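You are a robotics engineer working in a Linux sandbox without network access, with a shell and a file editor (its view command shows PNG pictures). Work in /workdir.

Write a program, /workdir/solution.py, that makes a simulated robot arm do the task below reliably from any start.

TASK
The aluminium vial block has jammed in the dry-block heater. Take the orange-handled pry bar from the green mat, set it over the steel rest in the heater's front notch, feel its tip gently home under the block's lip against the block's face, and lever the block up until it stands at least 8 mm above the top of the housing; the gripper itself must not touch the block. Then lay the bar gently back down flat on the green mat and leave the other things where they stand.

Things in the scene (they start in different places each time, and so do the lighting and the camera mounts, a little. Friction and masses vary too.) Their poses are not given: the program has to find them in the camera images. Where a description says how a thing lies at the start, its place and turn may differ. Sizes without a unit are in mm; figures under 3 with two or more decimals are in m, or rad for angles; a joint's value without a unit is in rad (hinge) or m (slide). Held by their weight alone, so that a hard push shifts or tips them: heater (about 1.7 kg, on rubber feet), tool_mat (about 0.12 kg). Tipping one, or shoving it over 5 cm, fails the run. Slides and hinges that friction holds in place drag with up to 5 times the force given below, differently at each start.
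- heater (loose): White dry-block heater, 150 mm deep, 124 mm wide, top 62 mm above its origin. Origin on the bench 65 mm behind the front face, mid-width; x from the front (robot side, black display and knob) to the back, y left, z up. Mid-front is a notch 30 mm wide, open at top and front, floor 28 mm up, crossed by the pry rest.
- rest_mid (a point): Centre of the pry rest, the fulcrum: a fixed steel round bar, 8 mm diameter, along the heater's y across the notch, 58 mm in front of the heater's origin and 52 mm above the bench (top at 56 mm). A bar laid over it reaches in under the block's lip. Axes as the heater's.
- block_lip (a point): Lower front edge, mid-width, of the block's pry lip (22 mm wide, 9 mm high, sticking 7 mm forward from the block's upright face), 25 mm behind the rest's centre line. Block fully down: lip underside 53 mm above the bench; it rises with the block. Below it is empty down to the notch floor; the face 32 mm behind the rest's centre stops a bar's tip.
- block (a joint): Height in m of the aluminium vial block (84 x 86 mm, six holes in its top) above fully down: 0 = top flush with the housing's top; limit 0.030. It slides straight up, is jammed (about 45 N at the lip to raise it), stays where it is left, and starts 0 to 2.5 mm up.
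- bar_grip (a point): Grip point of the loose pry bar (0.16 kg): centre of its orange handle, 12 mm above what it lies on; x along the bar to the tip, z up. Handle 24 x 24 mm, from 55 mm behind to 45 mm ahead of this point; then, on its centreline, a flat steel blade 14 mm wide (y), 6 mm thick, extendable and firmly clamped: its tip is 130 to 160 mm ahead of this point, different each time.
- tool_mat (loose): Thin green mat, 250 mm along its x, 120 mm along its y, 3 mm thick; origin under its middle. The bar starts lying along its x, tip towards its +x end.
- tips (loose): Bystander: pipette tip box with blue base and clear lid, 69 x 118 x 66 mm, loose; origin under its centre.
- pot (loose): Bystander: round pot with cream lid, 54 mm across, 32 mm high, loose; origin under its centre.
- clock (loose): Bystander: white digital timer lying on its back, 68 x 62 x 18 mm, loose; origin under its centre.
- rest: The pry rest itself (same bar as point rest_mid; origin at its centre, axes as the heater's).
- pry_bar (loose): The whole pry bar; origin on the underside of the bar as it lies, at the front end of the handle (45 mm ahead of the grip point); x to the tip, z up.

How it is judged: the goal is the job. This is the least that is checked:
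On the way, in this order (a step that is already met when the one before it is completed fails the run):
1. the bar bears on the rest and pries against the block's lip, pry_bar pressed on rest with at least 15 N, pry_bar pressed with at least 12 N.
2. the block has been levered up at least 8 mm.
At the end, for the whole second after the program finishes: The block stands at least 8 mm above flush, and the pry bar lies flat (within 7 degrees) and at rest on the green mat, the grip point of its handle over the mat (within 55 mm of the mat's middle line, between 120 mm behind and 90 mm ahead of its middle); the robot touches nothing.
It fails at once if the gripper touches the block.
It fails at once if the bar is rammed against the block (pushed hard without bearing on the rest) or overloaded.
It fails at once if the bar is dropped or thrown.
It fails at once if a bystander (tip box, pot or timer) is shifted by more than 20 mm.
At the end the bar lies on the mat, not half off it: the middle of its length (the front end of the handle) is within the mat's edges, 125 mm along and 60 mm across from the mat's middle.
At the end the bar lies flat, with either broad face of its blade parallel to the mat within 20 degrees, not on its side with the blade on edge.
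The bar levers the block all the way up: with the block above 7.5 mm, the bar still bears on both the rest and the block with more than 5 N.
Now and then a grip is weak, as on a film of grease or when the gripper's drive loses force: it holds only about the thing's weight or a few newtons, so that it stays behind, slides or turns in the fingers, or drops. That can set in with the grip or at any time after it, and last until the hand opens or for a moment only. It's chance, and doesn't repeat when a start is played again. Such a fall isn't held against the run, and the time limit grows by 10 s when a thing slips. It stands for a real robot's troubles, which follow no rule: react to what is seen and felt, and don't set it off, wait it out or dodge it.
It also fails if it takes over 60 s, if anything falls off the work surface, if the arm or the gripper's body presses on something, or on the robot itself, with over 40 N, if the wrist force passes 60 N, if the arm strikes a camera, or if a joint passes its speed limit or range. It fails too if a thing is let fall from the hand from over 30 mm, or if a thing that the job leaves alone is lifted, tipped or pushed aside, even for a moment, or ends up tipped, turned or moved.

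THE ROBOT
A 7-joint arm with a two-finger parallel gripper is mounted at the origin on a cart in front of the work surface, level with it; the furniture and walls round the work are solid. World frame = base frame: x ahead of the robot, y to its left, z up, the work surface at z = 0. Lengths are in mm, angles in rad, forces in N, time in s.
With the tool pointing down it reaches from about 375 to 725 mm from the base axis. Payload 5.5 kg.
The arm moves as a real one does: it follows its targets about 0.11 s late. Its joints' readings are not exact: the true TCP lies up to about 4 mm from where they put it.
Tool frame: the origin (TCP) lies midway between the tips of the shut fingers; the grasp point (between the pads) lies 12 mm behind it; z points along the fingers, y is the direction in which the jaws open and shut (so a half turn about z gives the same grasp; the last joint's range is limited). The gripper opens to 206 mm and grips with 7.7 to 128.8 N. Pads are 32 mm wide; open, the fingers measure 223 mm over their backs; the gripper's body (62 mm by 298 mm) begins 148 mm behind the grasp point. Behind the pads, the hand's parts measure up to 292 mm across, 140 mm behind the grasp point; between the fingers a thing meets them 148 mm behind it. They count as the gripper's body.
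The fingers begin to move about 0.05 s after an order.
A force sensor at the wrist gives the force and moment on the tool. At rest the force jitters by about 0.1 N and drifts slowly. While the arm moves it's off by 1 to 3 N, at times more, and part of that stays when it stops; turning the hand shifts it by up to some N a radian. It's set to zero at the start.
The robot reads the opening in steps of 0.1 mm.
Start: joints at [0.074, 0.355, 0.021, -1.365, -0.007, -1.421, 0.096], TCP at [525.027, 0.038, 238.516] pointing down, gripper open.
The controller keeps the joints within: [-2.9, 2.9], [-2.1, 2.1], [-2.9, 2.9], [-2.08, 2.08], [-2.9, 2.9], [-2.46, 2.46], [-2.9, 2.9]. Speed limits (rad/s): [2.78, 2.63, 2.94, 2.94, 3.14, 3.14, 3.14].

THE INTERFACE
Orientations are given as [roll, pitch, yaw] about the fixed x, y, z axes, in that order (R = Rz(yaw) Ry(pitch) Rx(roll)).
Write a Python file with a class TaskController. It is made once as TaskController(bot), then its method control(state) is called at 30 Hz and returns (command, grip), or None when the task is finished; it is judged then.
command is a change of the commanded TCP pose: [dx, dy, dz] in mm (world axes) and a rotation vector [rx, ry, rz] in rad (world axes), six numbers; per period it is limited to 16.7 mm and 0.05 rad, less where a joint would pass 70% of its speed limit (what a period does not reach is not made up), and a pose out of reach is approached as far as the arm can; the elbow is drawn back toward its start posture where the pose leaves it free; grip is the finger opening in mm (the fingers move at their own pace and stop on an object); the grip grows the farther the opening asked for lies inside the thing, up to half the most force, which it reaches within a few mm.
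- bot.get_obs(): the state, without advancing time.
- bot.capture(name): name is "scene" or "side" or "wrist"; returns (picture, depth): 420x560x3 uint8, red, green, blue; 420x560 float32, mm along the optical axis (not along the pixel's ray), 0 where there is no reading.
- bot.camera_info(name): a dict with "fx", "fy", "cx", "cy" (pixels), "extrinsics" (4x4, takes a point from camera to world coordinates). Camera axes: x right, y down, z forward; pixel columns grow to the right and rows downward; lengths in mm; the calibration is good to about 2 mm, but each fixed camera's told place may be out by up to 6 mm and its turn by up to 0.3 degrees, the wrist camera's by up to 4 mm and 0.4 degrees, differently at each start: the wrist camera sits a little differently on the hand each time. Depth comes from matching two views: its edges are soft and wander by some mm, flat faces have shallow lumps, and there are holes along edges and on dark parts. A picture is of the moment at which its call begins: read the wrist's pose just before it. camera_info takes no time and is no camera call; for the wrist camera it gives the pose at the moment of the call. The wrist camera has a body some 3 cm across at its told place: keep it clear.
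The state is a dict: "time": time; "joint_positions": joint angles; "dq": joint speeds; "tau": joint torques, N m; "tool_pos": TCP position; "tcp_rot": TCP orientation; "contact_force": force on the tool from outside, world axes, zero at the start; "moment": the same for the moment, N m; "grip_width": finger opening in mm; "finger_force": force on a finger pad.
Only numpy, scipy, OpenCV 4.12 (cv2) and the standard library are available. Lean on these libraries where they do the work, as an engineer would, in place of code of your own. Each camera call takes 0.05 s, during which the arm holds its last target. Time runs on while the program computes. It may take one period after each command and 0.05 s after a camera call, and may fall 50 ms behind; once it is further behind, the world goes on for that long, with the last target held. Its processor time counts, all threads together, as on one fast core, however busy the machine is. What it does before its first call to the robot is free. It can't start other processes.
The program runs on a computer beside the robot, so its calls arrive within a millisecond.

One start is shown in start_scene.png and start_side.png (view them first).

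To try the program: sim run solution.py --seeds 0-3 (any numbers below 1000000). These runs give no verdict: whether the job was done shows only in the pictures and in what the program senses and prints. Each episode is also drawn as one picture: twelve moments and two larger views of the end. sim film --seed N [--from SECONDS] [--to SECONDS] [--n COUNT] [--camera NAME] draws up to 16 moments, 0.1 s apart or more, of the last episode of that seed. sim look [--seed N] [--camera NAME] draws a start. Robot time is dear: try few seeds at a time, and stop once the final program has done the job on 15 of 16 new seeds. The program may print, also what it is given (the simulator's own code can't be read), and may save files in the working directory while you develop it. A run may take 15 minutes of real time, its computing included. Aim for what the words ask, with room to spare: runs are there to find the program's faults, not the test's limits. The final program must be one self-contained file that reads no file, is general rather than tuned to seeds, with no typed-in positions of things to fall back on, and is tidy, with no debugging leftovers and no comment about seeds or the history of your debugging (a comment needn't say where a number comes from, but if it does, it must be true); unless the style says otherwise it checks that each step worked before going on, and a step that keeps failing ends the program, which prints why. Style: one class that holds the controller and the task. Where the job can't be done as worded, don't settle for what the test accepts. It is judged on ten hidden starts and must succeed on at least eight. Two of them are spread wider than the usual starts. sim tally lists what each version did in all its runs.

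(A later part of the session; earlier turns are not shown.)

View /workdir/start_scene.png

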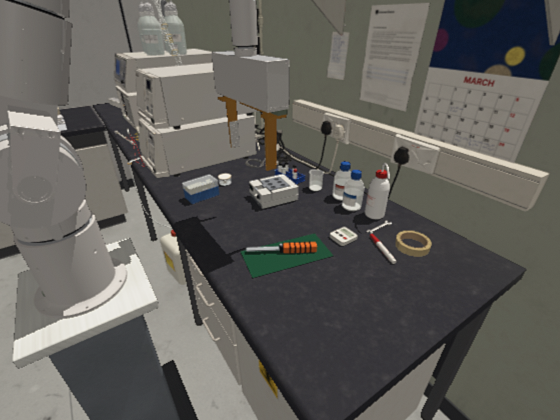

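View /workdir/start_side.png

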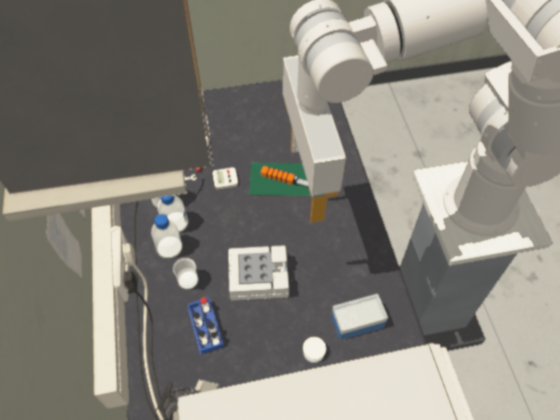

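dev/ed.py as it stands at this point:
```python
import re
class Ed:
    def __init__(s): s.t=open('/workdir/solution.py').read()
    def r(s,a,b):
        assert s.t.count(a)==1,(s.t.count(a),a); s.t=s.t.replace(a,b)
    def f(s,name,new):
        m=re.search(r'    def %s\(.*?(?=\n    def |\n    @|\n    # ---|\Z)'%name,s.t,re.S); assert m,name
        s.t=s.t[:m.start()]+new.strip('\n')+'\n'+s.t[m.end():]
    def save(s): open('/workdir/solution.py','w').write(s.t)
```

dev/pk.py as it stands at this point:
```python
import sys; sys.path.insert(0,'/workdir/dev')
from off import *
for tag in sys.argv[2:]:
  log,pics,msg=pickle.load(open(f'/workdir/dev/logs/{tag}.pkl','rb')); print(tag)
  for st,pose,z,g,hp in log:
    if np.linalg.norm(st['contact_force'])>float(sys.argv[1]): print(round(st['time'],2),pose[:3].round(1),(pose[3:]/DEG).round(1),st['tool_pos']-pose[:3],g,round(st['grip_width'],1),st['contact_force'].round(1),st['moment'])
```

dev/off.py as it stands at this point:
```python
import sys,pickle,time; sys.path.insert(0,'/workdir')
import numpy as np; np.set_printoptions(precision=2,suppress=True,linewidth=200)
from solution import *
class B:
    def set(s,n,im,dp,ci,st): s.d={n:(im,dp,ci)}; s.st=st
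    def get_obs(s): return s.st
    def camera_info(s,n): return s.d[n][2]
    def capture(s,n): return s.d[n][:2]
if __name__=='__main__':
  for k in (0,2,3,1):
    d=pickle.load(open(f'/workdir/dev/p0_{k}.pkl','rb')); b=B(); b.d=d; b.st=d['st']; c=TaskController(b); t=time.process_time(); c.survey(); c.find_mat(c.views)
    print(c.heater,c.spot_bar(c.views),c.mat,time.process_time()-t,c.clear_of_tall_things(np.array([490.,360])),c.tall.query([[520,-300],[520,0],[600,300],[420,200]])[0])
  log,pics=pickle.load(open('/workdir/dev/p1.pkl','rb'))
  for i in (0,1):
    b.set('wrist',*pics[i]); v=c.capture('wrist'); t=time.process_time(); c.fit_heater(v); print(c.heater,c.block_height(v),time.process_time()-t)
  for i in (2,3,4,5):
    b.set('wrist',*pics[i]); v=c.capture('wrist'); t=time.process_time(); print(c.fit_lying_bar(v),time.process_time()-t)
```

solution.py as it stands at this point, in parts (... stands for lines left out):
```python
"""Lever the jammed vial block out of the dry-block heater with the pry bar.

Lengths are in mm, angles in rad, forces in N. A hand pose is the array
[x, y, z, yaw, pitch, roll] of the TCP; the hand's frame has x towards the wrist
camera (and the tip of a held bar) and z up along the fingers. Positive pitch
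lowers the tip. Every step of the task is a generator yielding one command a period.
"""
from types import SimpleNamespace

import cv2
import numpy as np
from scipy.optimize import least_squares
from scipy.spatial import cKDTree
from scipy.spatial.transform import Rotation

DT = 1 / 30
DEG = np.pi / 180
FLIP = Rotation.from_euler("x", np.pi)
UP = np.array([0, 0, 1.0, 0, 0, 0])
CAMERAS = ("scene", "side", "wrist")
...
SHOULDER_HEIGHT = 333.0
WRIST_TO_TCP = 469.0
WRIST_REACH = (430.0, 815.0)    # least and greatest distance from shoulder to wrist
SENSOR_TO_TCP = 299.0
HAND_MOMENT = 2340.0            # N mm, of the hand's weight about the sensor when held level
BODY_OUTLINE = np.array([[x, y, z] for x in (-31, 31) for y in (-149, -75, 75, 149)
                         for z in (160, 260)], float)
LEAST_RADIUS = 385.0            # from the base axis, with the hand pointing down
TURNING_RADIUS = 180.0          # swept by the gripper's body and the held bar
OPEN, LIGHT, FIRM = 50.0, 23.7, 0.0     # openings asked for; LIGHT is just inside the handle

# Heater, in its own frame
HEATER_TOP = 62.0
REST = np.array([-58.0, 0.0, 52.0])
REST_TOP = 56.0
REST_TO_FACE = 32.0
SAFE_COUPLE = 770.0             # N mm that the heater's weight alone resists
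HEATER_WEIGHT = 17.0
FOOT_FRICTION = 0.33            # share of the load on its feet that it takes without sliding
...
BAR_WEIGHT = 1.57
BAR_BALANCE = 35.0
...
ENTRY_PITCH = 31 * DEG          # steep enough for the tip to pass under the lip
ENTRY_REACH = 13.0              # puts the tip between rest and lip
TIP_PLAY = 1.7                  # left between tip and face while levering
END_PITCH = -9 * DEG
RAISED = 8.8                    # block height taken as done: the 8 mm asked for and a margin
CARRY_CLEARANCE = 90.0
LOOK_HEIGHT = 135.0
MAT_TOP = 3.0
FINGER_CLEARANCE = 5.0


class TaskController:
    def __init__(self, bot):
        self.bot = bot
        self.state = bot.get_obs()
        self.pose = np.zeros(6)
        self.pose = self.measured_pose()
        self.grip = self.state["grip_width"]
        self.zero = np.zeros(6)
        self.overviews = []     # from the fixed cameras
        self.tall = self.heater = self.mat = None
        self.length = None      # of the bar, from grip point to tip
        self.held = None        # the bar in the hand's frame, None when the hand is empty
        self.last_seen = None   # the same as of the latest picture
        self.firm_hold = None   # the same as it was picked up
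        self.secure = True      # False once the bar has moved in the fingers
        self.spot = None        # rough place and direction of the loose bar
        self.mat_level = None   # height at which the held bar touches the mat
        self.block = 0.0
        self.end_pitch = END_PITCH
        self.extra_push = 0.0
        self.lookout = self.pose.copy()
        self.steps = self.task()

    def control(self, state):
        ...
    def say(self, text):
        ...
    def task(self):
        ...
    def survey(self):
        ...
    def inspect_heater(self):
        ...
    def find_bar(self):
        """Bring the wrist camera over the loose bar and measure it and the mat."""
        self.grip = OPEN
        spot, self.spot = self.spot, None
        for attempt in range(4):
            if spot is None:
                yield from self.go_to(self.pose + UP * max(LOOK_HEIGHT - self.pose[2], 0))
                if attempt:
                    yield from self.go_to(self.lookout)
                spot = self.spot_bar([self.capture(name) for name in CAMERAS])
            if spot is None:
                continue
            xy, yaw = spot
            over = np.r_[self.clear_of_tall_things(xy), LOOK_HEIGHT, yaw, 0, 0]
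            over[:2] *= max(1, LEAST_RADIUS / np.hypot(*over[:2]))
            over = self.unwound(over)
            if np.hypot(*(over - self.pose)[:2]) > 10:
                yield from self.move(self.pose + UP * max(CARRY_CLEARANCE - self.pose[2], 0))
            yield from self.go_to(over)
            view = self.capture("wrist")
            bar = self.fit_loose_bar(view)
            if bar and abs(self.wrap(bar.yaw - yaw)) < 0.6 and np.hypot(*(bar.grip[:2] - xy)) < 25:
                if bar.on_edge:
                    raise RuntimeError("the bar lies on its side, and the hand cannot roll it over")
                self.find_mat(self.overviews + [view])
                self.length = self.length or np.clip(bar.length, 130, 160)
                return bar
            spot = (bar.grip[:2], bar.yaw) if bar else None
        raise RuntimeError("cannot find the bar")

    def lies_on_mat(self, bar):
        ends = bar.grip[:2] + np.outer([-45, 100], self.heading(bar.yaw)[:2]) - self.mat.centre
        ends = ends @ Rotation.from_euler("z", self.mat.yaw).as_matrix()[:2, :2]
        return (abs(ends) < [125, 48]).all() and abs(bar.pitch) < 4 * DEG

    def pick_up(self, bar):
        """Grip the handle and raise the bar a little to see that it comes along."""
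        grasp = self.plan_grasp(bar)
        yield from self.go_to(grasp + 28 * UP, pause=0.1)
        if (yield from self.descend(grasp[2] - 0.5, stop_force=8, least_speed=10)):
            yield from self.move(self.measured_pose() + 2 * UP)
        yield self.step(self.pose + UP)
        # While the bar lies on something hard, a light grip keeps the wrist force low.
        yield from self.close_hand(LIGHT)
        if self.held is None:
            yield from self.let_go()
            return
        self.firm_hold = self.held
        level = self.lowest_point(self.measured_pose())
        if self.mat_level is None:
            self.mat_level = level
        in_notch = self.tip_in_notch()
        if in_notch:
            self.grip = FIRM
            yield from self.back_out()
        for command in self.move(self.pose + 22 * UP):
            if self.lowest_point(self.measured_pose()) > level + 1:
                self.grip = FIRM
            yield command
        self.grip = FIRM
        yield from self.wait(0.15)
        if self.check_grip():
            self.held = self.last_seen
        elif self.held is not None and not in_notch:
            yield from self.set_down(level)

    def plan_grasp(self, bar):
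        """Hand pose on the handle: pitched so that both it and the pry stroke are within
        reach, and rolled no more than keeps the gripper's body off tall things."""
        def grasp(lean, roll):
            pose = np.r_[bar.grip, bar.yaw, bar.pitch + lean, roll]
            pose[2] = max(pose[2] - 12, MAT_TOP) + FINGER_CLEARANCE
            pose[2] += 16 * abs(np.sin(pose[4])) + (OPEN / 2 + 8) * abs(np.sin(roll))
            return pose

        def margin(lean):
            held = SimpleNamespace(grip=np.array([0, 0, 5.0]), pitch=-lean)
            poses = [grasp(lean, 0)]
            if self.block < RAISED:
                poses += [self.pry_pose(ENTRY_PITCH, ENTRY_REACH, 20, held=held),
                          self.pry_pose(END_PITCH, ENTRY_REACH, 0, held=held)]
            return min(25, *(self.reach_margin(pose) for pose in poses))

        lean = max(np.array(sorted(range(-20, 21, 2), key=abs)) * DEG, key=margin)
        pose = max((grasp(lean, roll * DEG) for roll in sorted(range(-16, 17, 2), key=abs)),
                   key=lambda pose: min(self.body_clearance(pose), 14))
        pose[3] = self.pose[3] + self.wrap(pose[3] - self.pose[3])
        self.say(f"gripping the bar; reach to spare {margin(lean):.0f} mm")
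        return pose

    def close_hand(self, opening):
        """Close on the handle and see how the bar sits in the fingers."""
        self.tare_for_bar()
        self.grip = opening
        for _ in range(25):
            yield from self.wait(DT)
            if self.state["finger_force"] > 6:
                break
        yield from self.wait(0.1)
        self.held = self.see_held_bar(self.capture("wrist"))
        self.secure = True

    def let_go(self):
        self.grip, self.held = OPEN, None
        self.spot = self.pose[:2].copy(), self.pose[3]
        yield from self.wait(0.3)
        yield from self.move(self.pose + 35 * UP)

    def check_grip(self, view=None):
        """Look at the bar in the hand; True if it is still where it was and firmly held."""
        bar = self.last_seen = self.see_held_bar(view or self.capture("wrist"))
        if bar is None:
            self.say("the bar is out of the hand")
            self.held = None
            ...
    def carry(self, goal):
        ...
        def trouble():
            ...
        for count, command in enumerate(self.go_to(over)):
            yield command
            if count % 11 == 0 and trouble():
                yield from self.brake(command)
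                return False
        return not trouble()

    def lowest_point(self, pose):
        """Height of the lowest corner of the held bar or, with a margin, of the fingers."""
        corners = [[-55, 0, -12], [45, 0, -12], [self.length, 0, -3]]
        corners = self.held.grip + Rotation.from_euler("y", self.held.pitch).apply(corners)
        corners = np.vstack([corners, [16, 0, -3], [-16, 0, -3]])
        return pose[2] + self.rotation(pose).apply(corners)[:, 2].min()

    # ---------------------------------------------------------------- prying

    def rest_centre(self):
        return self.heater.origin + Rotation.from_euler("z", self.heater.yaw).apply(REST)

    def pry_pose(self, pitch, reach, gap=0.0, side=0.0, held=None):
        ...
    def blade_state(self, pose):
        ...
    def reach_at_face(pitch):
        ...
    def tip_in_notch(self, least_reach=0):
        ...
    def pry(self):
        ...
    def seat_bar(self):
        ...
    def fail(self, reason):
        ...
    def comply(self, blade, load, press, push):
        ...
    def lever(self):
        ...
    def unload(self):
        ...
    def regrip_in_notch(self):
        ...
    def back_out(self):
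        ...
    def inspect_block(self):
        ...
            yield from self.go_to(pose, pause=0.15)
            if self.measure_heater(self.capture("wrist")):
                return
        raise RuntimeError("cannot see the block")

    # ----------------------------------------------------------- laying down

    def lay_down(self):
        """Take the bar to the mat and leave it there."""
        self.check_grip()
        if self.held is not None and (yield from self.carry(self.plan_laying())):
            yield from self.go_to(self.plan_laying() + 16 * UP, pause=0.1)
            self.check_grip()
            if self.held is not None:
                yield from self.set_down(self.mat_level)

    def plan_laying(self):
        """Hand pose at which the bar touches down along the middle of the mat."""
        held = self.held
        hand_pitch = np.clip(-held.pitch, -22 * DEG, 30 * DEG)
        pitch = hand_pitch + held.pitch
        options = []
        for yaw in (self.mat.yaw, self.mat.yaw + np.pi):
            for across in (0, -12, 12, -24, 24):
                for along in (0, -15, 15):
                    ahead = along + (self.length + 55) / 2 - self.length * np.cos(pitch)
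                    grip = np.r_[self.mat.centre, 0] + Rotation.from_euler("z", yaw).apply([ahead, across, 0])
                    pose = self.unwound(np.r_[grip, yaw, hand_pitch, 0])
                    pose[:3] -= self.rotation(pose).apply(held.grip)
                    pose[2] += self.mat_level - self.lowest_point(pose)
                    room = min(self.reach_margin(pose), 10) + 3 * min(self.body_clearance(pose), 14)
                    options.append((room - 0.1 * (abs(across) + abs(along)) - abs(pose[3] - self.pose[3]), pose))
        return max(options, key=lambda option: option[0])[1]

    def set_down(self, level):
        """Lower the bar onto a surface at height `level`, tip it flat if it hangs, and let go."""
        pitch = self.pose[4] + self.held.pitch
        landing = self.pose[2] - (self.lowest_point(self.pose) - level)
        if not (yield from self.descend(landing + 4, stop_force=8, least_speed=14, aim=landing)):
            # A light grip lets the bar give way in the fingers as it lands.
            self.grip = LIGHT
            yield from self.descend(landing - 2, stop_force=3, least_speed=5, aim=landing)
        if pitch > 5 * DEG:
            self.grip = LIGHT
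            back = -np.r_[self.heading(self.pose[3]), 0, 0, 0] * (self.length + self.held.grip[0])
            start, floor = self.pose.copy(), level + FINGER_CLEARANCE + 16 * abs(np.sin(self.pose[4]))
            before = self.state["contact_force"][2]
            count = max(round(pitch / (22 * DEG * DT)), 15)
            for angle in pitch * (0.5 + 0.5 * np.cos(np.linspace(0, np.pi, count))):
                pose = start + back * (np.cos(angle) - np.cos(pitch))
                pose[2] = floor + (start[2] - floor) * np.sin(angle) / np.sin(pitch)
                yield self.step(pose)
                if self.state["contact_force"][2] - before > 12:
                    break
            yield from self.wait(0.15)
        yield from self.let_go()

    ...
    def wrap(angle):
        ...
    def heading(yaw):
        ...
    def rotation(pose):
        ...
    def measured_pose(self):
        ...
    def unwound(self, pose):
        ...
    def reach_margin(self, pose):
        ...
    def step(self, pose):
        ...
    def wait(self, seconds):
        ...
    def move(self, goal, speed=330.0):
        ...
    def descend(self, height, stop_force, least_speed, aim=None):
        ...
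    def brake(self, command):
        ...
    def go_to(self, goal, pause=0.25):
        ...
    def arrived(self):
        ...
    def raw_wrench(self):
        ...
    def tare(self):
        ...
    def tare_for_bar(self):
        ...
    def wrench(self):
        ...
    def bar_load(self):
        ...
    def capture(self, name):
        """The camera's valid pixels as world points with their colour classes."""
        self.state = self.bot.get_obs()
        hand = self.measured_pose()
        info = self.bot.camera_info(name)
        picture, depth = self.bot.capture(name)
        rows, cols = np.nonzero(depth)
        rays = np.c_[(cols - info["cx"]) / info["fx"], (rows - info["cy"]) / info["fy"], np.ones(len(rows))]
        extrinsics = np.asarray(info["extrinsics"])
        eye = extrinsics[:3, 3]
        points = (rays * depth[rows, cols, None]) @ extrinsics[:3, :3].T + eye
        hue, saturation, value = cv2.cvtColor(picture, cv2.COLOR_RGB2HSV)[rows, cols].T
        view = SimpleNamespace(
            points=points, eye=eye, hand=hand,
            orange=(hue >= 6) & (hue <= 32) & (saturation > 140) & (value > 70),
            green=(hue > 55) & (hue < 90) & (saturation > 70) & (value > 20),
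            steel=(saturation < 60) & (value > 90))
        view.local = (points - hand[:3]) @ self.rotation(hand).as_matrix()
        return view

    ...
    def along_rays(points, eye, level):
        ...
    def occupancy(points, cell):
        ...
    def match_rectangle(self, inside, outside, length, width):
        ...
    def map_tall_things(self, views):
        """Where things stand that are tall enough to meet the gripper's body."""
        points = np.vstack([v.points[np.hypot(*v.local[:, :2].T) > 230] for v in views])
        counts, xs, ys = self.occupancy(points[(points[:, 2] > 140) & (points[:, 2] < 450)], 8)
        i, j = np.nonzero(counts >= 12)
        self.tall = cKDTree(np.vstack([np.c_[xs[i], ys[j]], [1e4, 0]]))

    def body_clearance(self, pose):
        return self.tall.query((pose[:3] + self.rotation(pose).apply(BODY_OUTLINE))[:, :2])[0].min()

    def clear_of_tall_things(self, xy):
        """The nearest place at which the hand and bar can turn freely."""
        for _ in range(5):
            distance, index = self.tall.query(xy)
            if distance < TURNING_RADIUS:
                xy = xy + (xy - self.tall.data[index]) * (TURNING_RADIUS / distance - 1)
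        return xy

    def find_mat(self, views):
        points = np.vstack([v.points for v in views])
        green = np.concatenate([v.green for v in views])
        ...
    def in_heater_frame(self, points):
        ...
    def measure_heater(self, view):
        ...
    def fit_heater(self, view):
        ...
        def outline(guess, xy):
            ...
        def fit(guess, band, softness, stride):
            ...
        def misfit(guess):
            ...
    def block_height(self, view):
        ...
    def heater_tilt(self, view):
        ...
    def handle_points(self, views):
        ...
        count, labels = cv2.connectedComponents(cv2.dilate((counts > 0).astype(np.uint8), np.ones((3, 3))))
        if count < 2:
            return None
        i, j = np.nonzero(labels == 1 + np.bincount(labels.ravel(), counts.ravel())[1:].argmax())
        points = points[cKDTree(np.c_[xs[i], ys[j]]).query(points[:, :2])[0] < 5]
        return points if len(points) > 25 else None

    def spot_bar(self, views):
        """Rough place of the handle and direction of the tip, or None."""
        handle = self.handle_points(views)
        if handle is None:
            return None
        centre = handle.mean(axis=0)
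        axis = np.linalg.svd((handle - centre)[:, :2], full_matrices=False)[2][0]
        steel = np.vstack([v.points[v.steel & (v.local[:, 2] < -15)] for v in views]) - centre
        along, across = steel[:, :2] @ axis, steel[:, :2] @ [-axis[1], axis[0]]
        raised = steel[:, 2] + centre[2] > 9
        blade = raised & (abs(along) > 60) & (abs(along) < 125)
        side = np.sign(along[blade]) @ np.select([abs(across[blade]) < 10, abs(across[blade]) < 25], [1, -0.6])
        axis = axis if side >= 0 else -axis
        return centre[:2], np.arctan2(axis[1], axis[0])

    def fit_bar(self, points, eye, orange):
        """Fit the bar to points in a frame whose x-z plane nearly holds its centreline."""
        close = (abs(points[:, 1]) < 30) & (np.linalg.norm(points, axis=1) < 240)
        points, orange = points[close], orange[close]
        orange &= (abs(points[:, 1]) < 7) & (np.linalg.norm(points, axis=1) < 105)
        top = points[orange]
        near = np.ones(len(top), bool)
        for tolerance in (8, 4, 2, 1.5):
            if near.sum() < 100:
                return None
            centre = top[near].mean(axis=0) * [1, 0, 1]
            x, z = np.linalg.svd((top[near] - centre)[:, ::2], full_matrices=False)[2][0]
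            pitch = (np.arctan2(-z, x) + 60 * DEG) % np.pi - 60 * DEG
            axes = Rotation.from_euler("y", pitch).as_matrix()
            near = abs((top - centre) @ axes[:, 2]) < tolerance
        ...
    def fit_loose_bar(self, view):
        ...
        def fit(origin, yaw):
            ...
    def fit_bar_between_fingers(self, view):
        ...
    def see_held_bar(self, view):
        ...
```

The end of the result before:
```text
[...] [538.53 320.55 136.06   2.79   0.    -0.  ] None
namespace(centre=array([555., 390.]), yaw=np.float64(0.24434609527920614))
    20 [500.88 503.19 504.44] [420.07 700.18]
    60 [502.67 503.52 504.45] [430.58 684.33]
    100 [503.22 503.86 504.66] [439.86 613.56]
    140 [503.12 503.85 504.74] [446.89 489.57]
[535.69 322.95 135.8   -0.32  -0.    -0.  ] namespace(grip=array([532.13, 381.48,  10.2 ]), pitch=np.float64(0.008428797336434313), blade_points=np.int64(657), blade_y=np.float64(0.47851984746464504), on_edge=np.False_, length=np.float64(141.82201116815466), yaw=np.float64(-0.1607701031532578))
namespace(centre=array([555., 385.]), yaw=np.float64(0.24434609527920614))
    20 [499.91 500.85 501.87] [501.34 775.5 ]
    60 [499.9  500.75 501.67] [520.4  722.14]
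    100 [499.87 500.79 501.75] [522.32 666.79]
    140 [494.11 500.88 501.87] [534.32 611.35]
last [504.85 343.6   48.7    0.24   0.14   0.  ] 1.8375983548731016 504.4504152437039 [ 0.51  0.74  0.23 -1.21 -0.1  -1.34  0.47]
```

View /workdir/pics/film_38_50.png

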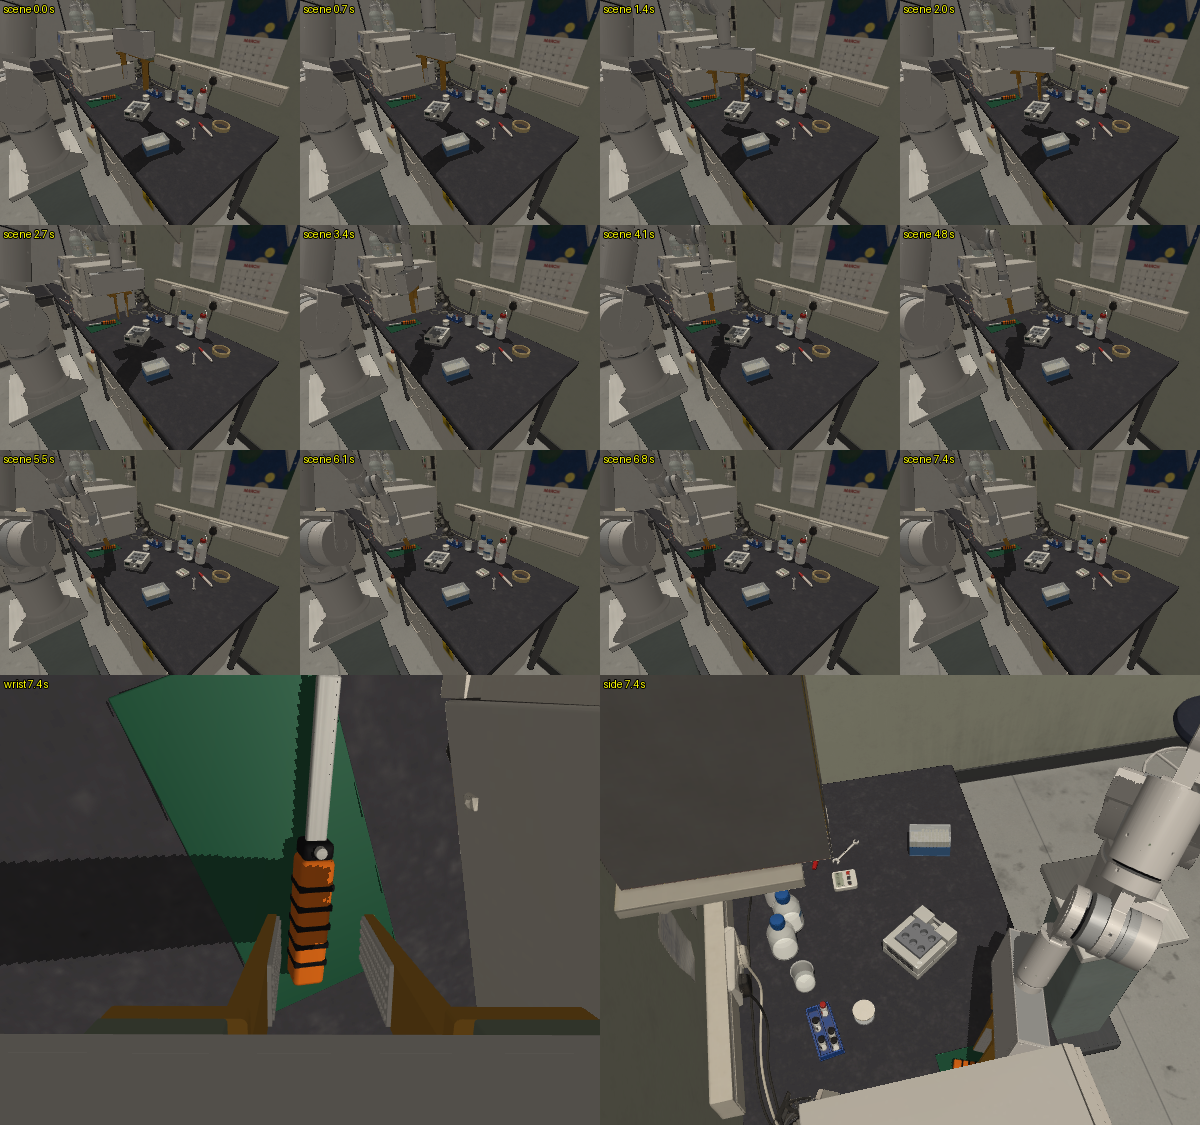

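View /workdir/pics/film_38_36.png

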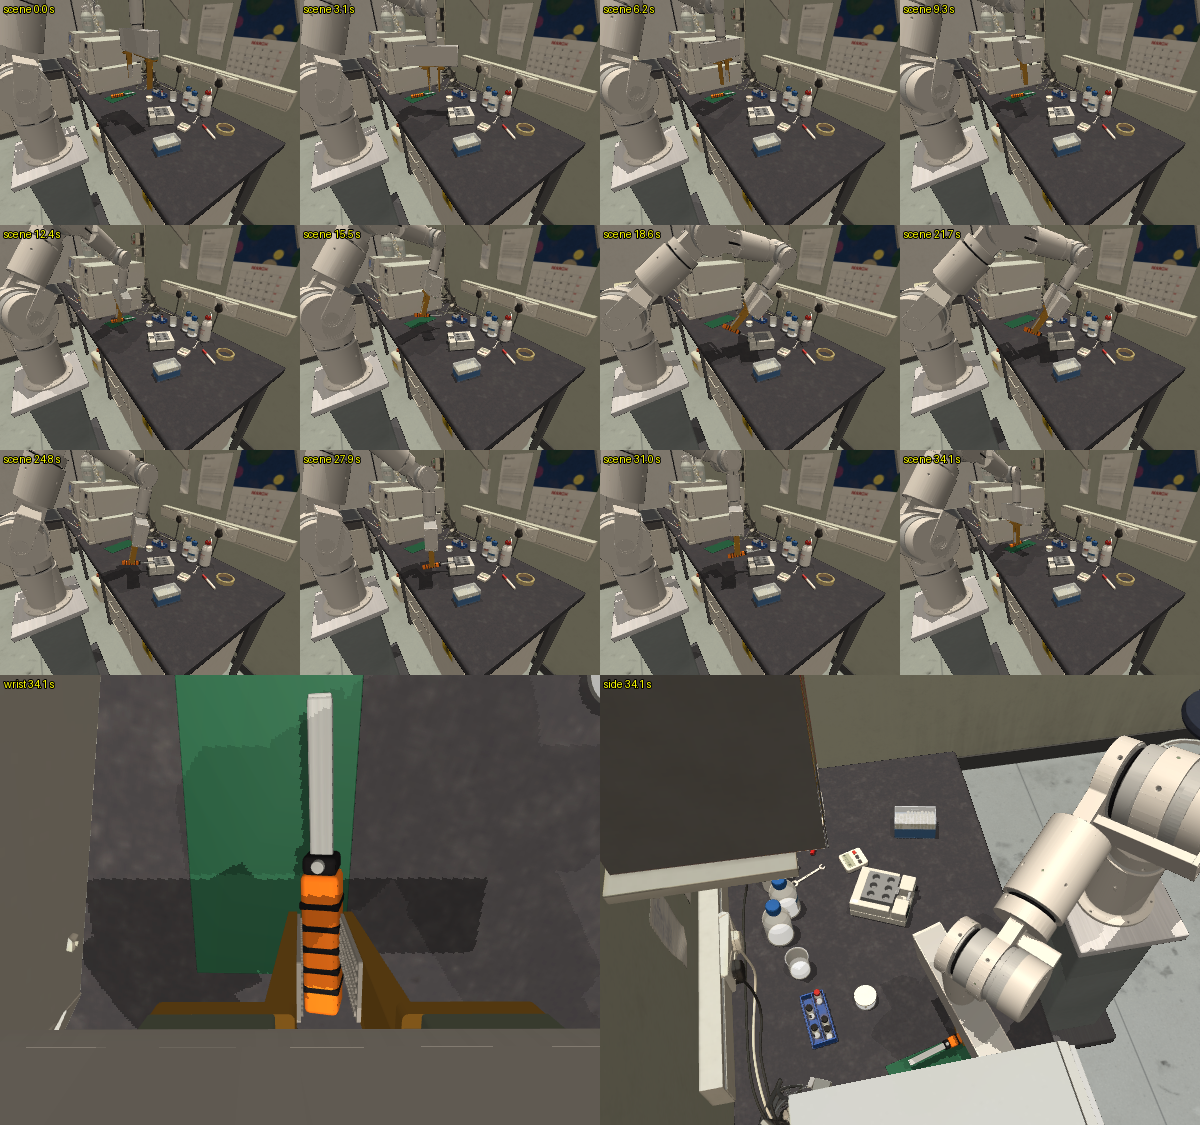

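```bash
cd /workdir; python3 - <<'E'
import sys; sys.path.insert(0,'/workdir/dev')
from ed import Ed
e=Ed()
e.r("from types import SimpleNamespace\n","from itertools import product\nfrom types import SimpleNamespace\n")
e.r("FINGER_CLEARANCE = 5.0\n","FINGER_CLEARANCE = 5.0\nBODY_CLEARANCE = 14.0\nSOUND_ROLL = 9 * DEG            # rolled further, the fingers only pinch the handle's top edge\nMAT_LANE = 36.0                 # how far off the mat's middle line the bar may be put\n")
e.r("OPEN, LIGHT, FIRM = 50.0, 23.7, 0.0     # openings asked for; LIGHT is just inside the handle","WIDE, OPEN, LIGHT, FIRM = 200.0, 48.0, 23.7, 0.0    # openings; LIGHT is just inside the handle\nFINGER_THICKNESS = 8.5")
e.r("        self.spot = None  ","        self.grasp_roll = 0.0\n        self.spot = None  ")
e.r("""            yield from self.go_to(over)
            view = self.capture("wrist")""","""            # Seen from aside, the bar would be hidden behind a finger.
            self.grip = WIDE if np.hypot(*(over[:2] - xy)) > 15 else OPEN
            yield from self.go_to(over)
            view = self.capture("wrist")""")
e.r("- xy)) < 25:","- xy)) < 40:")
e.f('pick_up','''
    def pick_up(self, bar):
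        """Grip the handle and raise the bar a little to see that it comes along.

        A bar too near something tall for a sound grip is only moved out and put down again.
        """
        grasp = self.plan_grasp(bar, for_prying=self.block < RAISED)
        shift = self.shift_to_open_side(bar) if abs(grasp[5]) > SOUND_ROLL else None
        if shift is not None:
            self.say("moving the bar out to where the hand has room")
            grasp = self.plan_grasp(bar, for_prying=False)
        yield from self.reach_down(grasp)
        # While the bar lies on something hard, a light grip keeps the wrist force low.
        yield from self.close_hand(LIGHT)
        if self.held is None:
            yield from self.let_go()
            return
        self.firm_hold, self.grasp_roll = self.held, grasp[5]
        level = self.lowest_point(self.measured_pose())
        if self.mat_level is None and shift is None:
            self.mat_level = level
        in_notch = self.tip_in_notch()
        if in_notch:
            self.grip = FIRM
            yield from self.back_out()
        for command in self.move(self.pose + 22 * UP):
            if self.lowest_point(self.measured_pose()) > level + 1:
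                self.grip = FIRM
            yield command
        self.grip = FIRM
        yield from self.wait(0.15)
        if self.check_grip():
            self.held = self.last_seen
        if self.held is not None and shift is not None:
            yield from self.move(self.pose + np.r_[shift, 0, 0, 0, 0])
            yield from self.set_down(level)
        elif self.held is not None and not self.secure and not in_notch:
            yield from self.set_down(level)

    def shift_to_open_side(self, bar):
        """The move across the mat to its side away from tall things, or None if that gains nothing."""
        across = self.heading(self.mat.yaw + np.pi / 2)[:2]
        across = max(across, -across, key=lambda way: self.tall.query(self.mat.centre + 50 * way)[0])
        distance = MAT_LANE + 4 - (bar.grip[:2] - self.mat.centre) @ across
        return distance * across if distance > 10 else None

    def reach_down(self, grasp):
        """Bring the open fingers down on either side of the handle."""
        if self.grip > OPEN:
            self.grip = OPEN
            yield from self.wait(0.25)
        yield from self.go_to(grasp + 28 * UP, pause=0.1)
        touched = yield from self.descend(grasp[2] - 0.5, stop_force=8, least_speed=10)
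        if abs(grasp[5]) > SOUND_ROLL and not touched:
            # A rolled hand needs all the depth there is: feel for the mat with the lower finger.
            touched = yield from self.descend(grasp[2] - 11, stop_force=3, least_speed=4.5, aim=grasp[2])
        yield self.step(np.r_[self.pose[:2], self.measured_pose()[2], self.pose[3:]] + UP if touched else self.pose + UP)
        if grasp[5]:
            yield from self.wait(0.3)
'''.replace("        yield self.step(np.r_[self.pose[:2], self.measured_pose()[2], self.pose[3:]] + UP if touched else self.pose + UP)\n","        rise = 1 + (self.measured_pose()[2] - self.pose[2] if touched else 0)\n        yield self.step(self.pose + rise * UP)\n"))
e.f('plan_grasp','''
    def plan_grasp(self, bar, for_prying):
        """Hand pose on the handle: pitched so that both it and the pry stroke are within
        reach, and rolled no more than keeps the gripper's body off tall things."""
        def grasp(lean, roll):
            pose = np.r_[bar.grip, self.pose[3] + self.wrap(bar.yaw - self.pose[3]), bar.pitch + lean, roll]
            pose[2] = max(pose[2] - 12, MAT_TOP) + FINGER_CLEARANCE
            pose[2] += 16 * abs(np.sin(pose[4])) + (OPEN / 2 + FINGER_THICKNESS) * abs(np.sin(roll))
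            return pose

        def margin(lean):
            held = SimpleNamespace(grip=np.array([0, 0, 5.0]), pitch=-lean)
            poses = [grasp(lean, 0)]
            if for_prying:
                poses += [self.pry_pose(ENTRY_PITCH, ENTRY_REACH, 20, held=held),
                          self.pry_pose(END_PITCH, ENTRY_REACH, 0, held=held)]
            return min(25, *(self.reach_margin(pose) for pose in poses))

        lean = max(np.array(sorted(range(-20, 21, 2), key=abs)) * DEG, key=margin)
        for roll in sorted(range(-28, 29, 2), key=abs):
            pose = grasp(lean, roll * DEG)
            if self.body_clearance(pose) >= BODY_CLEARANCE:
                self.say(f"gripping the bar, hand pitched {lean / DEG:.0f} and rolled {roll} degrees")
                return pose
        raise RuntimeError("there is no room for the hand at the bar")
''')
e.f('let_go','''
    def let_go(self):
        self.grip, self.held = max(self.state["grip_width"], LIGHT) + 12, None
        self.spot = self.pose[:2].copy(), self.pose[3]
        yield from self.wait(0.25)
        yield from self.move(self.pose + 35 * UP)
''')
e.f('lowest_point','''
    def lowest_point(self, pose):
        """Height of the lowest corner of the held bar or, with a margin, of the fingers."""
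        bar = [*product((-55, 45), (-12, 12), [-12]), (self.length, 0, -3)]
        bar = self.held.grip * [1, 0, 1] + Rotation.from_euler("y", self.held.pitch).apply(bar)
        fingers = list(product((-16, 16), (-20, 20), [-2]))
        return pose[2] + self.rotation(pose).apply(np.vstack([bar, fingers]))[:, 2].min()
''')
e.f('lay_down','''
    def lay_down(self):
        """Take the bar to the mat and leave it there."""
        self.check_grip()
        if self.held is None or not (yield from self.carry(self.plan_laying())):
            return
        yield from self.go_to(self.plan_laying() + 16 * UP, pause=0.1)
        self.check_grip()
        if self.held is not None:
            yield from self.set_down(self.mat_level)
''')
e.f('plan_laying','''
    def plan_laying(self):
        """Hand pose at which the bar touches down along the mat, as near its middle and with
        as little turning and rolling as reach and the room for the gripper's body allow."""
        hand_pitch = np.clip(-self.held.pitch, -22 * DEG, 30 * DEG)
        to_middle = (self.length + 55) / 2 - self.length * np.cos(hand_pitch + self.held.pitch)

        def pose_for(option):
            yaw, across, along, roll = option
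            grip = np.r_[self.mat.centre, 0] + Rotation.from_euler("z", yaw).apply([to_middle + along, across, 0])
            pose = self.unwound(np.r_[grip, yaw, hand_pitch, roll * DEG])
            pose[:3] -= self.rotation(pose).apply(self.held.grip)
            pose[2] += self.mat_level - self.lowest_point(pose)
            return pose

        def cost(option):
            yaw, across, along, roll = option
            return 30 * abs(self.wrap(yaw - self.pose[3])) + abs(across) + abs(along) + 5 * abs(roll)

        options = product((self.mat.yaw, self.mat.yaw + np.pi), MAT_LANE * np.linspace(-1, 1, 5),
                          (0, -14, 14), range(-16, 17, 4))
        fallback = None
        for option in sorted(options, key=cost):
            pose = pose_for(option)
            if self.body_clearance(pose) >= BODY_CLEARANCE:
                if self.reach_margin(pose) > 5:
                    return pose
                if fallback is None or self.reach_margin(pose) > self.reach_margin(fallback) + 3:
                    fallback = pose
        if fallback is None:
            raise RuntimeError("there is no room for the hand at the mat")
        return fallback
''')
e.r("""        if not (yield from self.descend(landing + 4, stop_force=8, least_speed=14, aim=landing)):
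            # A light grip lets the bar give way in the fingers as it lands.
            self.grip = LIGHT
            yield from self.descend(landing - 2, stop_force=3, least_speed=5, aim=landing)
        if pitch > 5 * DEG:
            self.grip = LIGHT
""","""        doubt = 12 * abs(np.sin(self.grasp_roll))     # the handle may sit rolled in the fingers
        touched = yield from self.descend(landing + doubt + 4, stop_force=8, least_speed=14, aim=landing + doubt)
        # A light grip lets the bar give way in the fingers as it lands.
        self.grip = self.state["grip_width"] - 0.1
        if not touched:
            yield from self.descend(landing - doubt - 2, stop_force=3, least_speed=5, aim=landing + doubt)
        if pitch > 5 * DEG:
""")
e.f('body_clearance','''
    def body_clearance(self, pose):
        """Distance from the gripper's body to the nearest tall thing; negative inside it."""
        corners = (pose[:3] + self.rotation(pose).apply(BODY_OUTLINE))[:, :2]
        distance, index = self.tall.query(corners)
        nearest = self.tall.data[index]
        beyond = np.sum((corners - nearest) * (pose[:2] - nearest), axis=1) < 0
        return np.where(beyond, -distance, distance).min()
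''')
e.r("""            steel=(saturation < 60) & (value > 90))""","""            whiteness=value * (1 - saturation / 255))""")
e.f('spot_bar','''
    def spot_bar(self, views):
        """Rough place of the handle and direction of the tip, or None."""
        handle = self.handle_points(views)
        if handle is None:
            return None
        centre = handle.mean(axis=0)
        axis = np.linalg.svd((handle - centre)[:, :2], full_matrices=False)[2][0]

        def blade_evidence(view, way):
            """How much a strip beyond the handle outshines the strips beside it."""
            offsets = view.points - centre
            along, across = offsets[:, :2] @ way, offsets[:, :2] @ [-way[1], way[0]]
            near = (abs(along - 95) < 28) & (abs(across) < 35) & (abs(offsets[:, 2]) < 32) & (view.local[:, 2] < -15)
            strips = ((across[near] + 35) / 7).astype(int)
            counts = np.bincount(strips, minlength=10)
            seen = counts > 3
            if seen.sum() < 5:
                return 0
            shine = np.bincount(strips, view.whiteness[near], minlength=10)[seen] / counts[seen]
            return (shine - np.maximum(np.minimum.accumulate(shine), np.minimum.accumulate(shine[::-1])[::-1])).max()

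        axis = max(axis, -axis, key=lambda way: sum(blade_evidence(view, way) for view in views))
        return centre[:2], np.arctan2(axis[1], axis[0])
''')
e.save()
E
cat > dev/b.py <<'E'
import sys,glob; sys.path.insert(0,'/workdir/dev')
from off import *
for f in sorted(glob.glob('/workdir/dev/logs/*')):
  log,pics,msg=pickle.load(open(f,'rb'))
  b=B(); b.st=log[0][0]; c=TaskController(b); b.d={p[0]:p[1:4] for p in pics[:3]}; t=time.process_time(); c.survey(); t=time.process_time()-t
  for p in pics[4:9]:
    if p[0]=='wrist':
      b.set(*p); v=c.capture('wrist'); bar=c.fit_loose_bar(v)
      if bar: break
  c.find_mat(c.overviews+[v]); c.length=bar.length; c.pose=v.hand
  print(f[-13:],c.spot,bar.grip,round(bar.yaw,2),round(t,2)); g=c.plan_grasp(bar,True); c.plan_grasp(bar,False); c.held=SimpleNamespace(grip=np.array([0,0,5.]),pitch=-g[4]); c.mat_level=3;c.pose[3]=0
  t=time.process_time();p=c.plan_laying();print('   lay',p[:3],p[3:]/DEG,c.mat,round(time.process_time()-t,2))
for k in range(4):
    d=pickle.load(open(f'/workdir/dev/p0_{k}.pkl','rb')); b=B(); b.d=d; b.st=d['st']; c=TaskController(b); c.survey(); print(c.spot)
E
OMP_NUM_THREADS=1 python3 dev/b.py
```

```text
22632_547.pkl (array([510.59, 378.74]), np.float64(-0.39179242685768906)) [497.11 384.44  12.71] 2.77 0.21
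  4.1 s  gripping the bar, hand pitched 14 and rolled -22 degrees
  4.1 s  gripping the bar, hand pitched 0 and rolled -20 degrees
   lay [414.94 348.28  11.8 ] [ 2.   13.48  8.  ] namespace(centre=array([455., 385.]), yaw=np.float64(0.03490658503988659)) 0.01
22655_552.pkl (array([ 600.02, -162.06]), np.float64(-2.150512335380028)) [ 599.09 -167.18   11.86] -2.15 0.17
  4.5 s  gripping the bar, hand pitched -2 and rolled 0 degrees
  4.5 s  gripping the bar, hand pitched 0 and rolled 0 degrees
   lay [ 516.85 -161.68   10.  ] [ 2.   -1.67  0.  ] namespace(centre=array([ 565., -160.]), yaw=np.float64(0.03490658503988659)) 0.0
22668_553.pkl (array([537.15, 384.19]), np.float64(-0.3489876534742276)) [532.13 381.48  10.2 ] -0.16 0.16
 10.1 s  gripping the bar, hand pitched 8 and rolled 14 degrees
 10.1 s  gripping the bar, hand pitched 0 and rolled 16 degrees
   lay [520.79 339.73  10.88] [14.    8.48  4.  ] namespace(centre=array([555., 385.]), yaw=np.float64(0.24434609527920614)) 0.0
22672_581.pkl (array([471.68, 338.66]), np.float64(-2.682646983249074)) [480.05 346.07  11.75] 0.52 0.17
  3.7 s  gripping the bar, hand pitched 12 and rolled 10 degrees
  3.7 s  gripping the bar, hand pitched 0 and rolled 2 degrees
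   lay [464.46 346.55  10.12] [-18.    12.76   0.  ] namespace(centre=array([500., 335.]), yaw=np.float64(-0.3141592653589793)) 0.0
22688_599.pkl (array([408.29, 179.67]), np.float64(0.10149250378918247)) [417.64 183.94  13.88] 0.15 0.17
  3.3 s  gripping the bar, hand pitched 16 and rolled 0 degrees
  3.3 s  gripping the bar, hand pitched 0 and rolled 0 degrees
   lay [428.35 175.38  10.2 ] [-14.    16.14   0.  ] namespace(centre=array([470., 165.]), yaw=np.float64(-0.24434609527920614)) 0.0
22693_589.pkl (array([ 493.39, -388.11]), np.float64(-0.2950061984126132)) [ 495.41 -386.7    17.81] -0.29 0.15
  3.9 s  gripping the bar, hand pitched -6 and rolled 0 degrees
  3.9 s  gripping the bar, hand pitched 0 and rolled 0 degrees
   lay [ 488.9  -368.27   10.03] [-18.    -6.09   0.  ] namespace(centre=array([ 525., -380.]), yaw=np.float64(-0.3141592653589793)) 0.0
(array([486.24, 358.13]), np.float64(-3.1021986983054393))
(array([523.37, 233.89]), np.float64(-2.8096728063073444))
(array([ 485.17, -314.96]), np.float64(0.15747416396520186))
(array([617.25, 267.94]), np.float64(2.880853843674847))
```

```bash
cd /workdir; cat > dev/c.py <<'E'
import sys,glob; sys.path.insert(0,'/workdir/dev')
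from off import *
ims=[]
for f in sorted(glob.glob('/workdir/dev/logs/*')):
  log,pics,msg=pickle.load(open(f,'rb'))
  b=B(); b.st=log[0][0]; c=TaskController(b); b.d={p[0]:p[1:4] for p in pics[:3]}; V=[c.capture(n) for n in CAMERAS]; xy,yaw=c.spot_bar(V); row=[]
  for v,p in zip(V,pics):
    Q=(v.points-np.r_[xy,0])@Rotation.from_euler('z',yaw).as_matrix(); col=p[1][p[2]>0]; m=(abs(Q[:,0])<170)&(abs(Q[:,1])<50)&(Q[:,2]<55)
    I=np.zeros((200,680,3),np.uint8); I[...]=(80,0,80)
    for q,k in zip(Q[m],col[m]): cv2.circle(I,(int(q[0]*2+340),int(100-q[1]*2)),3,[int(x) for x in k[::-1]],-1)
    row.append(I)
  ims.append(np.hstack(row))
cv2.imwrite('m.png',np.vstack(ims))
E
python3 dev/c.py
```

View /workdir/m.png

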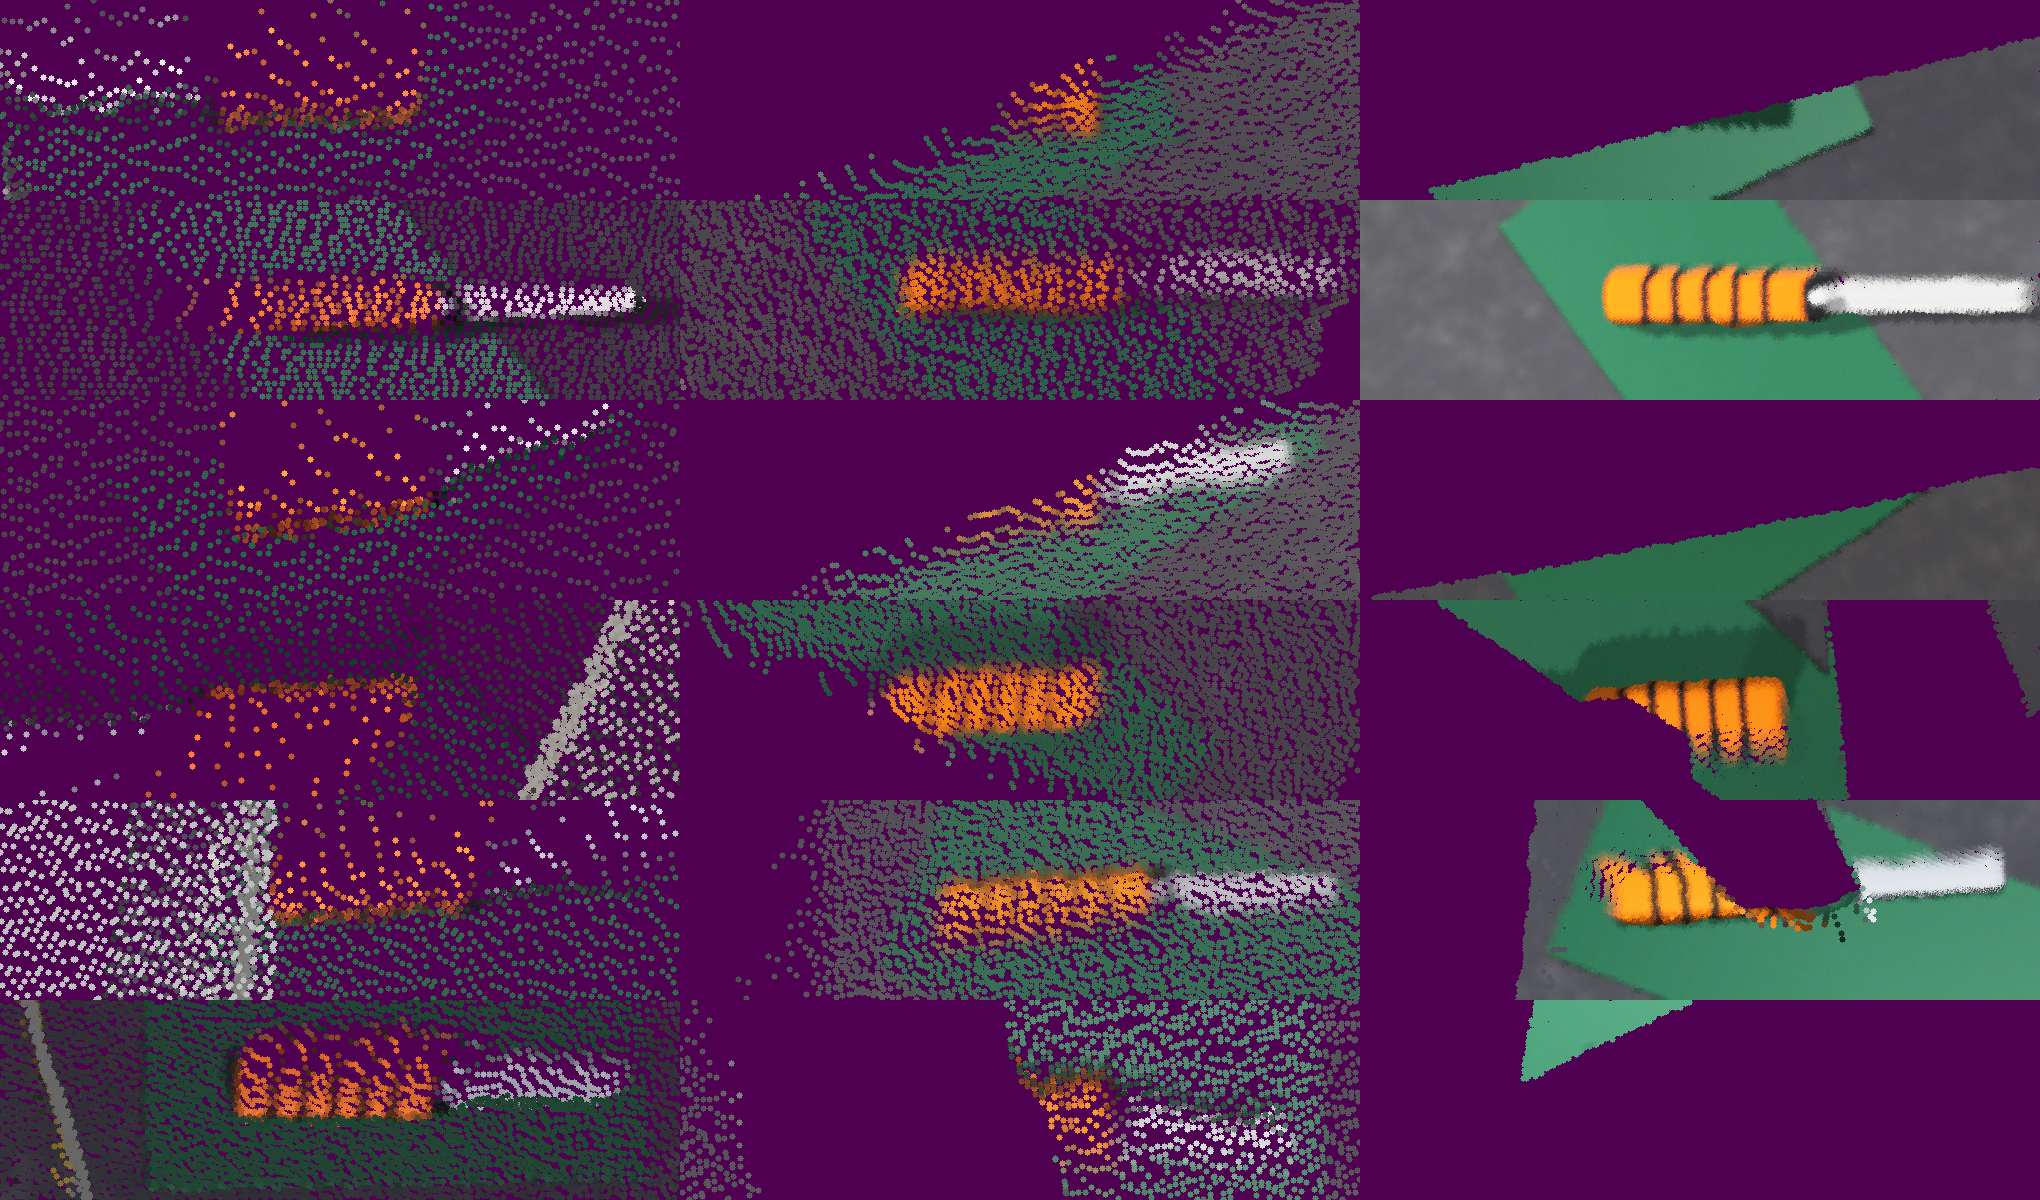

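```bash
cd /workdir; python3 - <<'E'
import sys; sys.path.insert(0,'/workdir/dev')
from ed import Ed
e=Ed()
e.r("points=points, eye=eye, hand=hand,","points=points, pixels=np.c_[cols, rows], eye=eye, hand=hand,")
e.f('spot_bar','''
    def spot_bar(self, views):
        """Rough place of the handle and direction of the tip, or None."""
        handle = self.handle_points(views)
        if handle is None:
            return None
        centre = handle.mean(axis=0)
        axis = np.linalg.svd((handle - centre)[:, :2], full_matrices=False)[2][0]
        if sum(self.blade_evidence(view, centre, axis) for view in views) < 0:
            axis = -axis
        return centre[:2], np.arctan2(axis[1], axis[0])

    @staticmethod
    def blade_evidence(view, centre, axis):
        """Positive if in the picture a bright strip continues the handle along `axis`, negative if against it."""
        offsets = view.points - centre
        near = (np.linalg.norm(offsets, axis=1) < 220) & (view.local[:, 2] < -15)
        offsets, pixels, whiteness = offsets[near], view.pixels[near], view.whiteness[near]
        handle = view.orange[near] & (np.linalg.norm(offsets, axis=1) < 90)
        if handle.sum() < 40:
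            return 0
        pixels = pixels - pixels[handle].mean(axis=0)
        pixels = pixels @ np.linalg.svd(pixels[handle], full_matrices=False)[2].T
        along, across = (pixels / (np.sqrt(3) * pixels[handle].std(axis=0))).T
        along *= np.sign(along[handle] @ (offsets[handle, :2] @ axis))

        def ridge(side):
            band = abs(side * along - 1.8) < 0.45
            strips = [whiteness[band & (abs(across - middle) < 0.35)] for middle in (0, -1.4, 1.4)]
            if min(map(len, strips)) < 4:
                return 0
            return max(strips[0].mean() - max(strips[1].mean(), strips[2].mean()), 0)

        return ridge(1) - ridge(-1)
''')
e.save()
E
cat >> dev/b.py <<'E'
for f in sorted(glob.glob('/workdir/dev/logs/*')):
  log,pics,msg=pickle.load(open(f,'rb'))
  b=B(); b.st=log[0][0]; c=TaskController(b); b.d={p[0]:p[1:4] for p in pics[:3]}; V=[c.capture(n) for n in CAMERAS]; xy,yaw=c.spot_bar(V)
  print([round(c.blade_evidence(v,c.handle_points(V).mean(0),c.heading(yaw)[:2])) for v in V])
E
OMP_NUM_THREADS=1 python3 dev/b.py | grep -v "gripping\|lay"
```

```text
22632_547.pkl (array([510.59, 378.74]), np.float64(2.7498002267321042)) [497.11 384.44  12.71] 2.77 0.22
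22655_552.pkl (array([ 600.02, -162.06]), np.float64(-2.150512335380028)) [ 599.09 -167.18   11.86] -2.15 0.21
22668_553.pkl (array([537.15, 384.19]), np.float64(-0.3489876534742276)) [532.13 381.48  10.2 ] -0.16 0.18
22672_581.pkl (array([471.68, 338.66]), np.float64(0.4589456703407194)) [480.05 346.07  11.75] 0.52 0.18
22688_599.pkl (array([408.29, 179.67]), np.float64(0.10149250378918247)) [417.64 183.94  13.88] 0.15 0.18
22693_589.pkl (array([ 493.39, -388.11]), np.float64(-0.2950061984126132)) [ 495.41 -386.7    17.81] -0.29 0.16
(array([486.24, 358.13]), np.float64(-3.1021986983054393))
(array([523.37, 233.89]), np.float64(-2.8096728063073444))
(array([ 485.17, -314.96]), np.float64(0.15747416396520186))
(array([617.25, 267.94]), np.float64(2.880853843674847))
[110, 0, 0]
[118, 86, 137]
[130, 0, 0]
[56, 0, 0]
[82, 124, 0]
[118, 39, 0]
```

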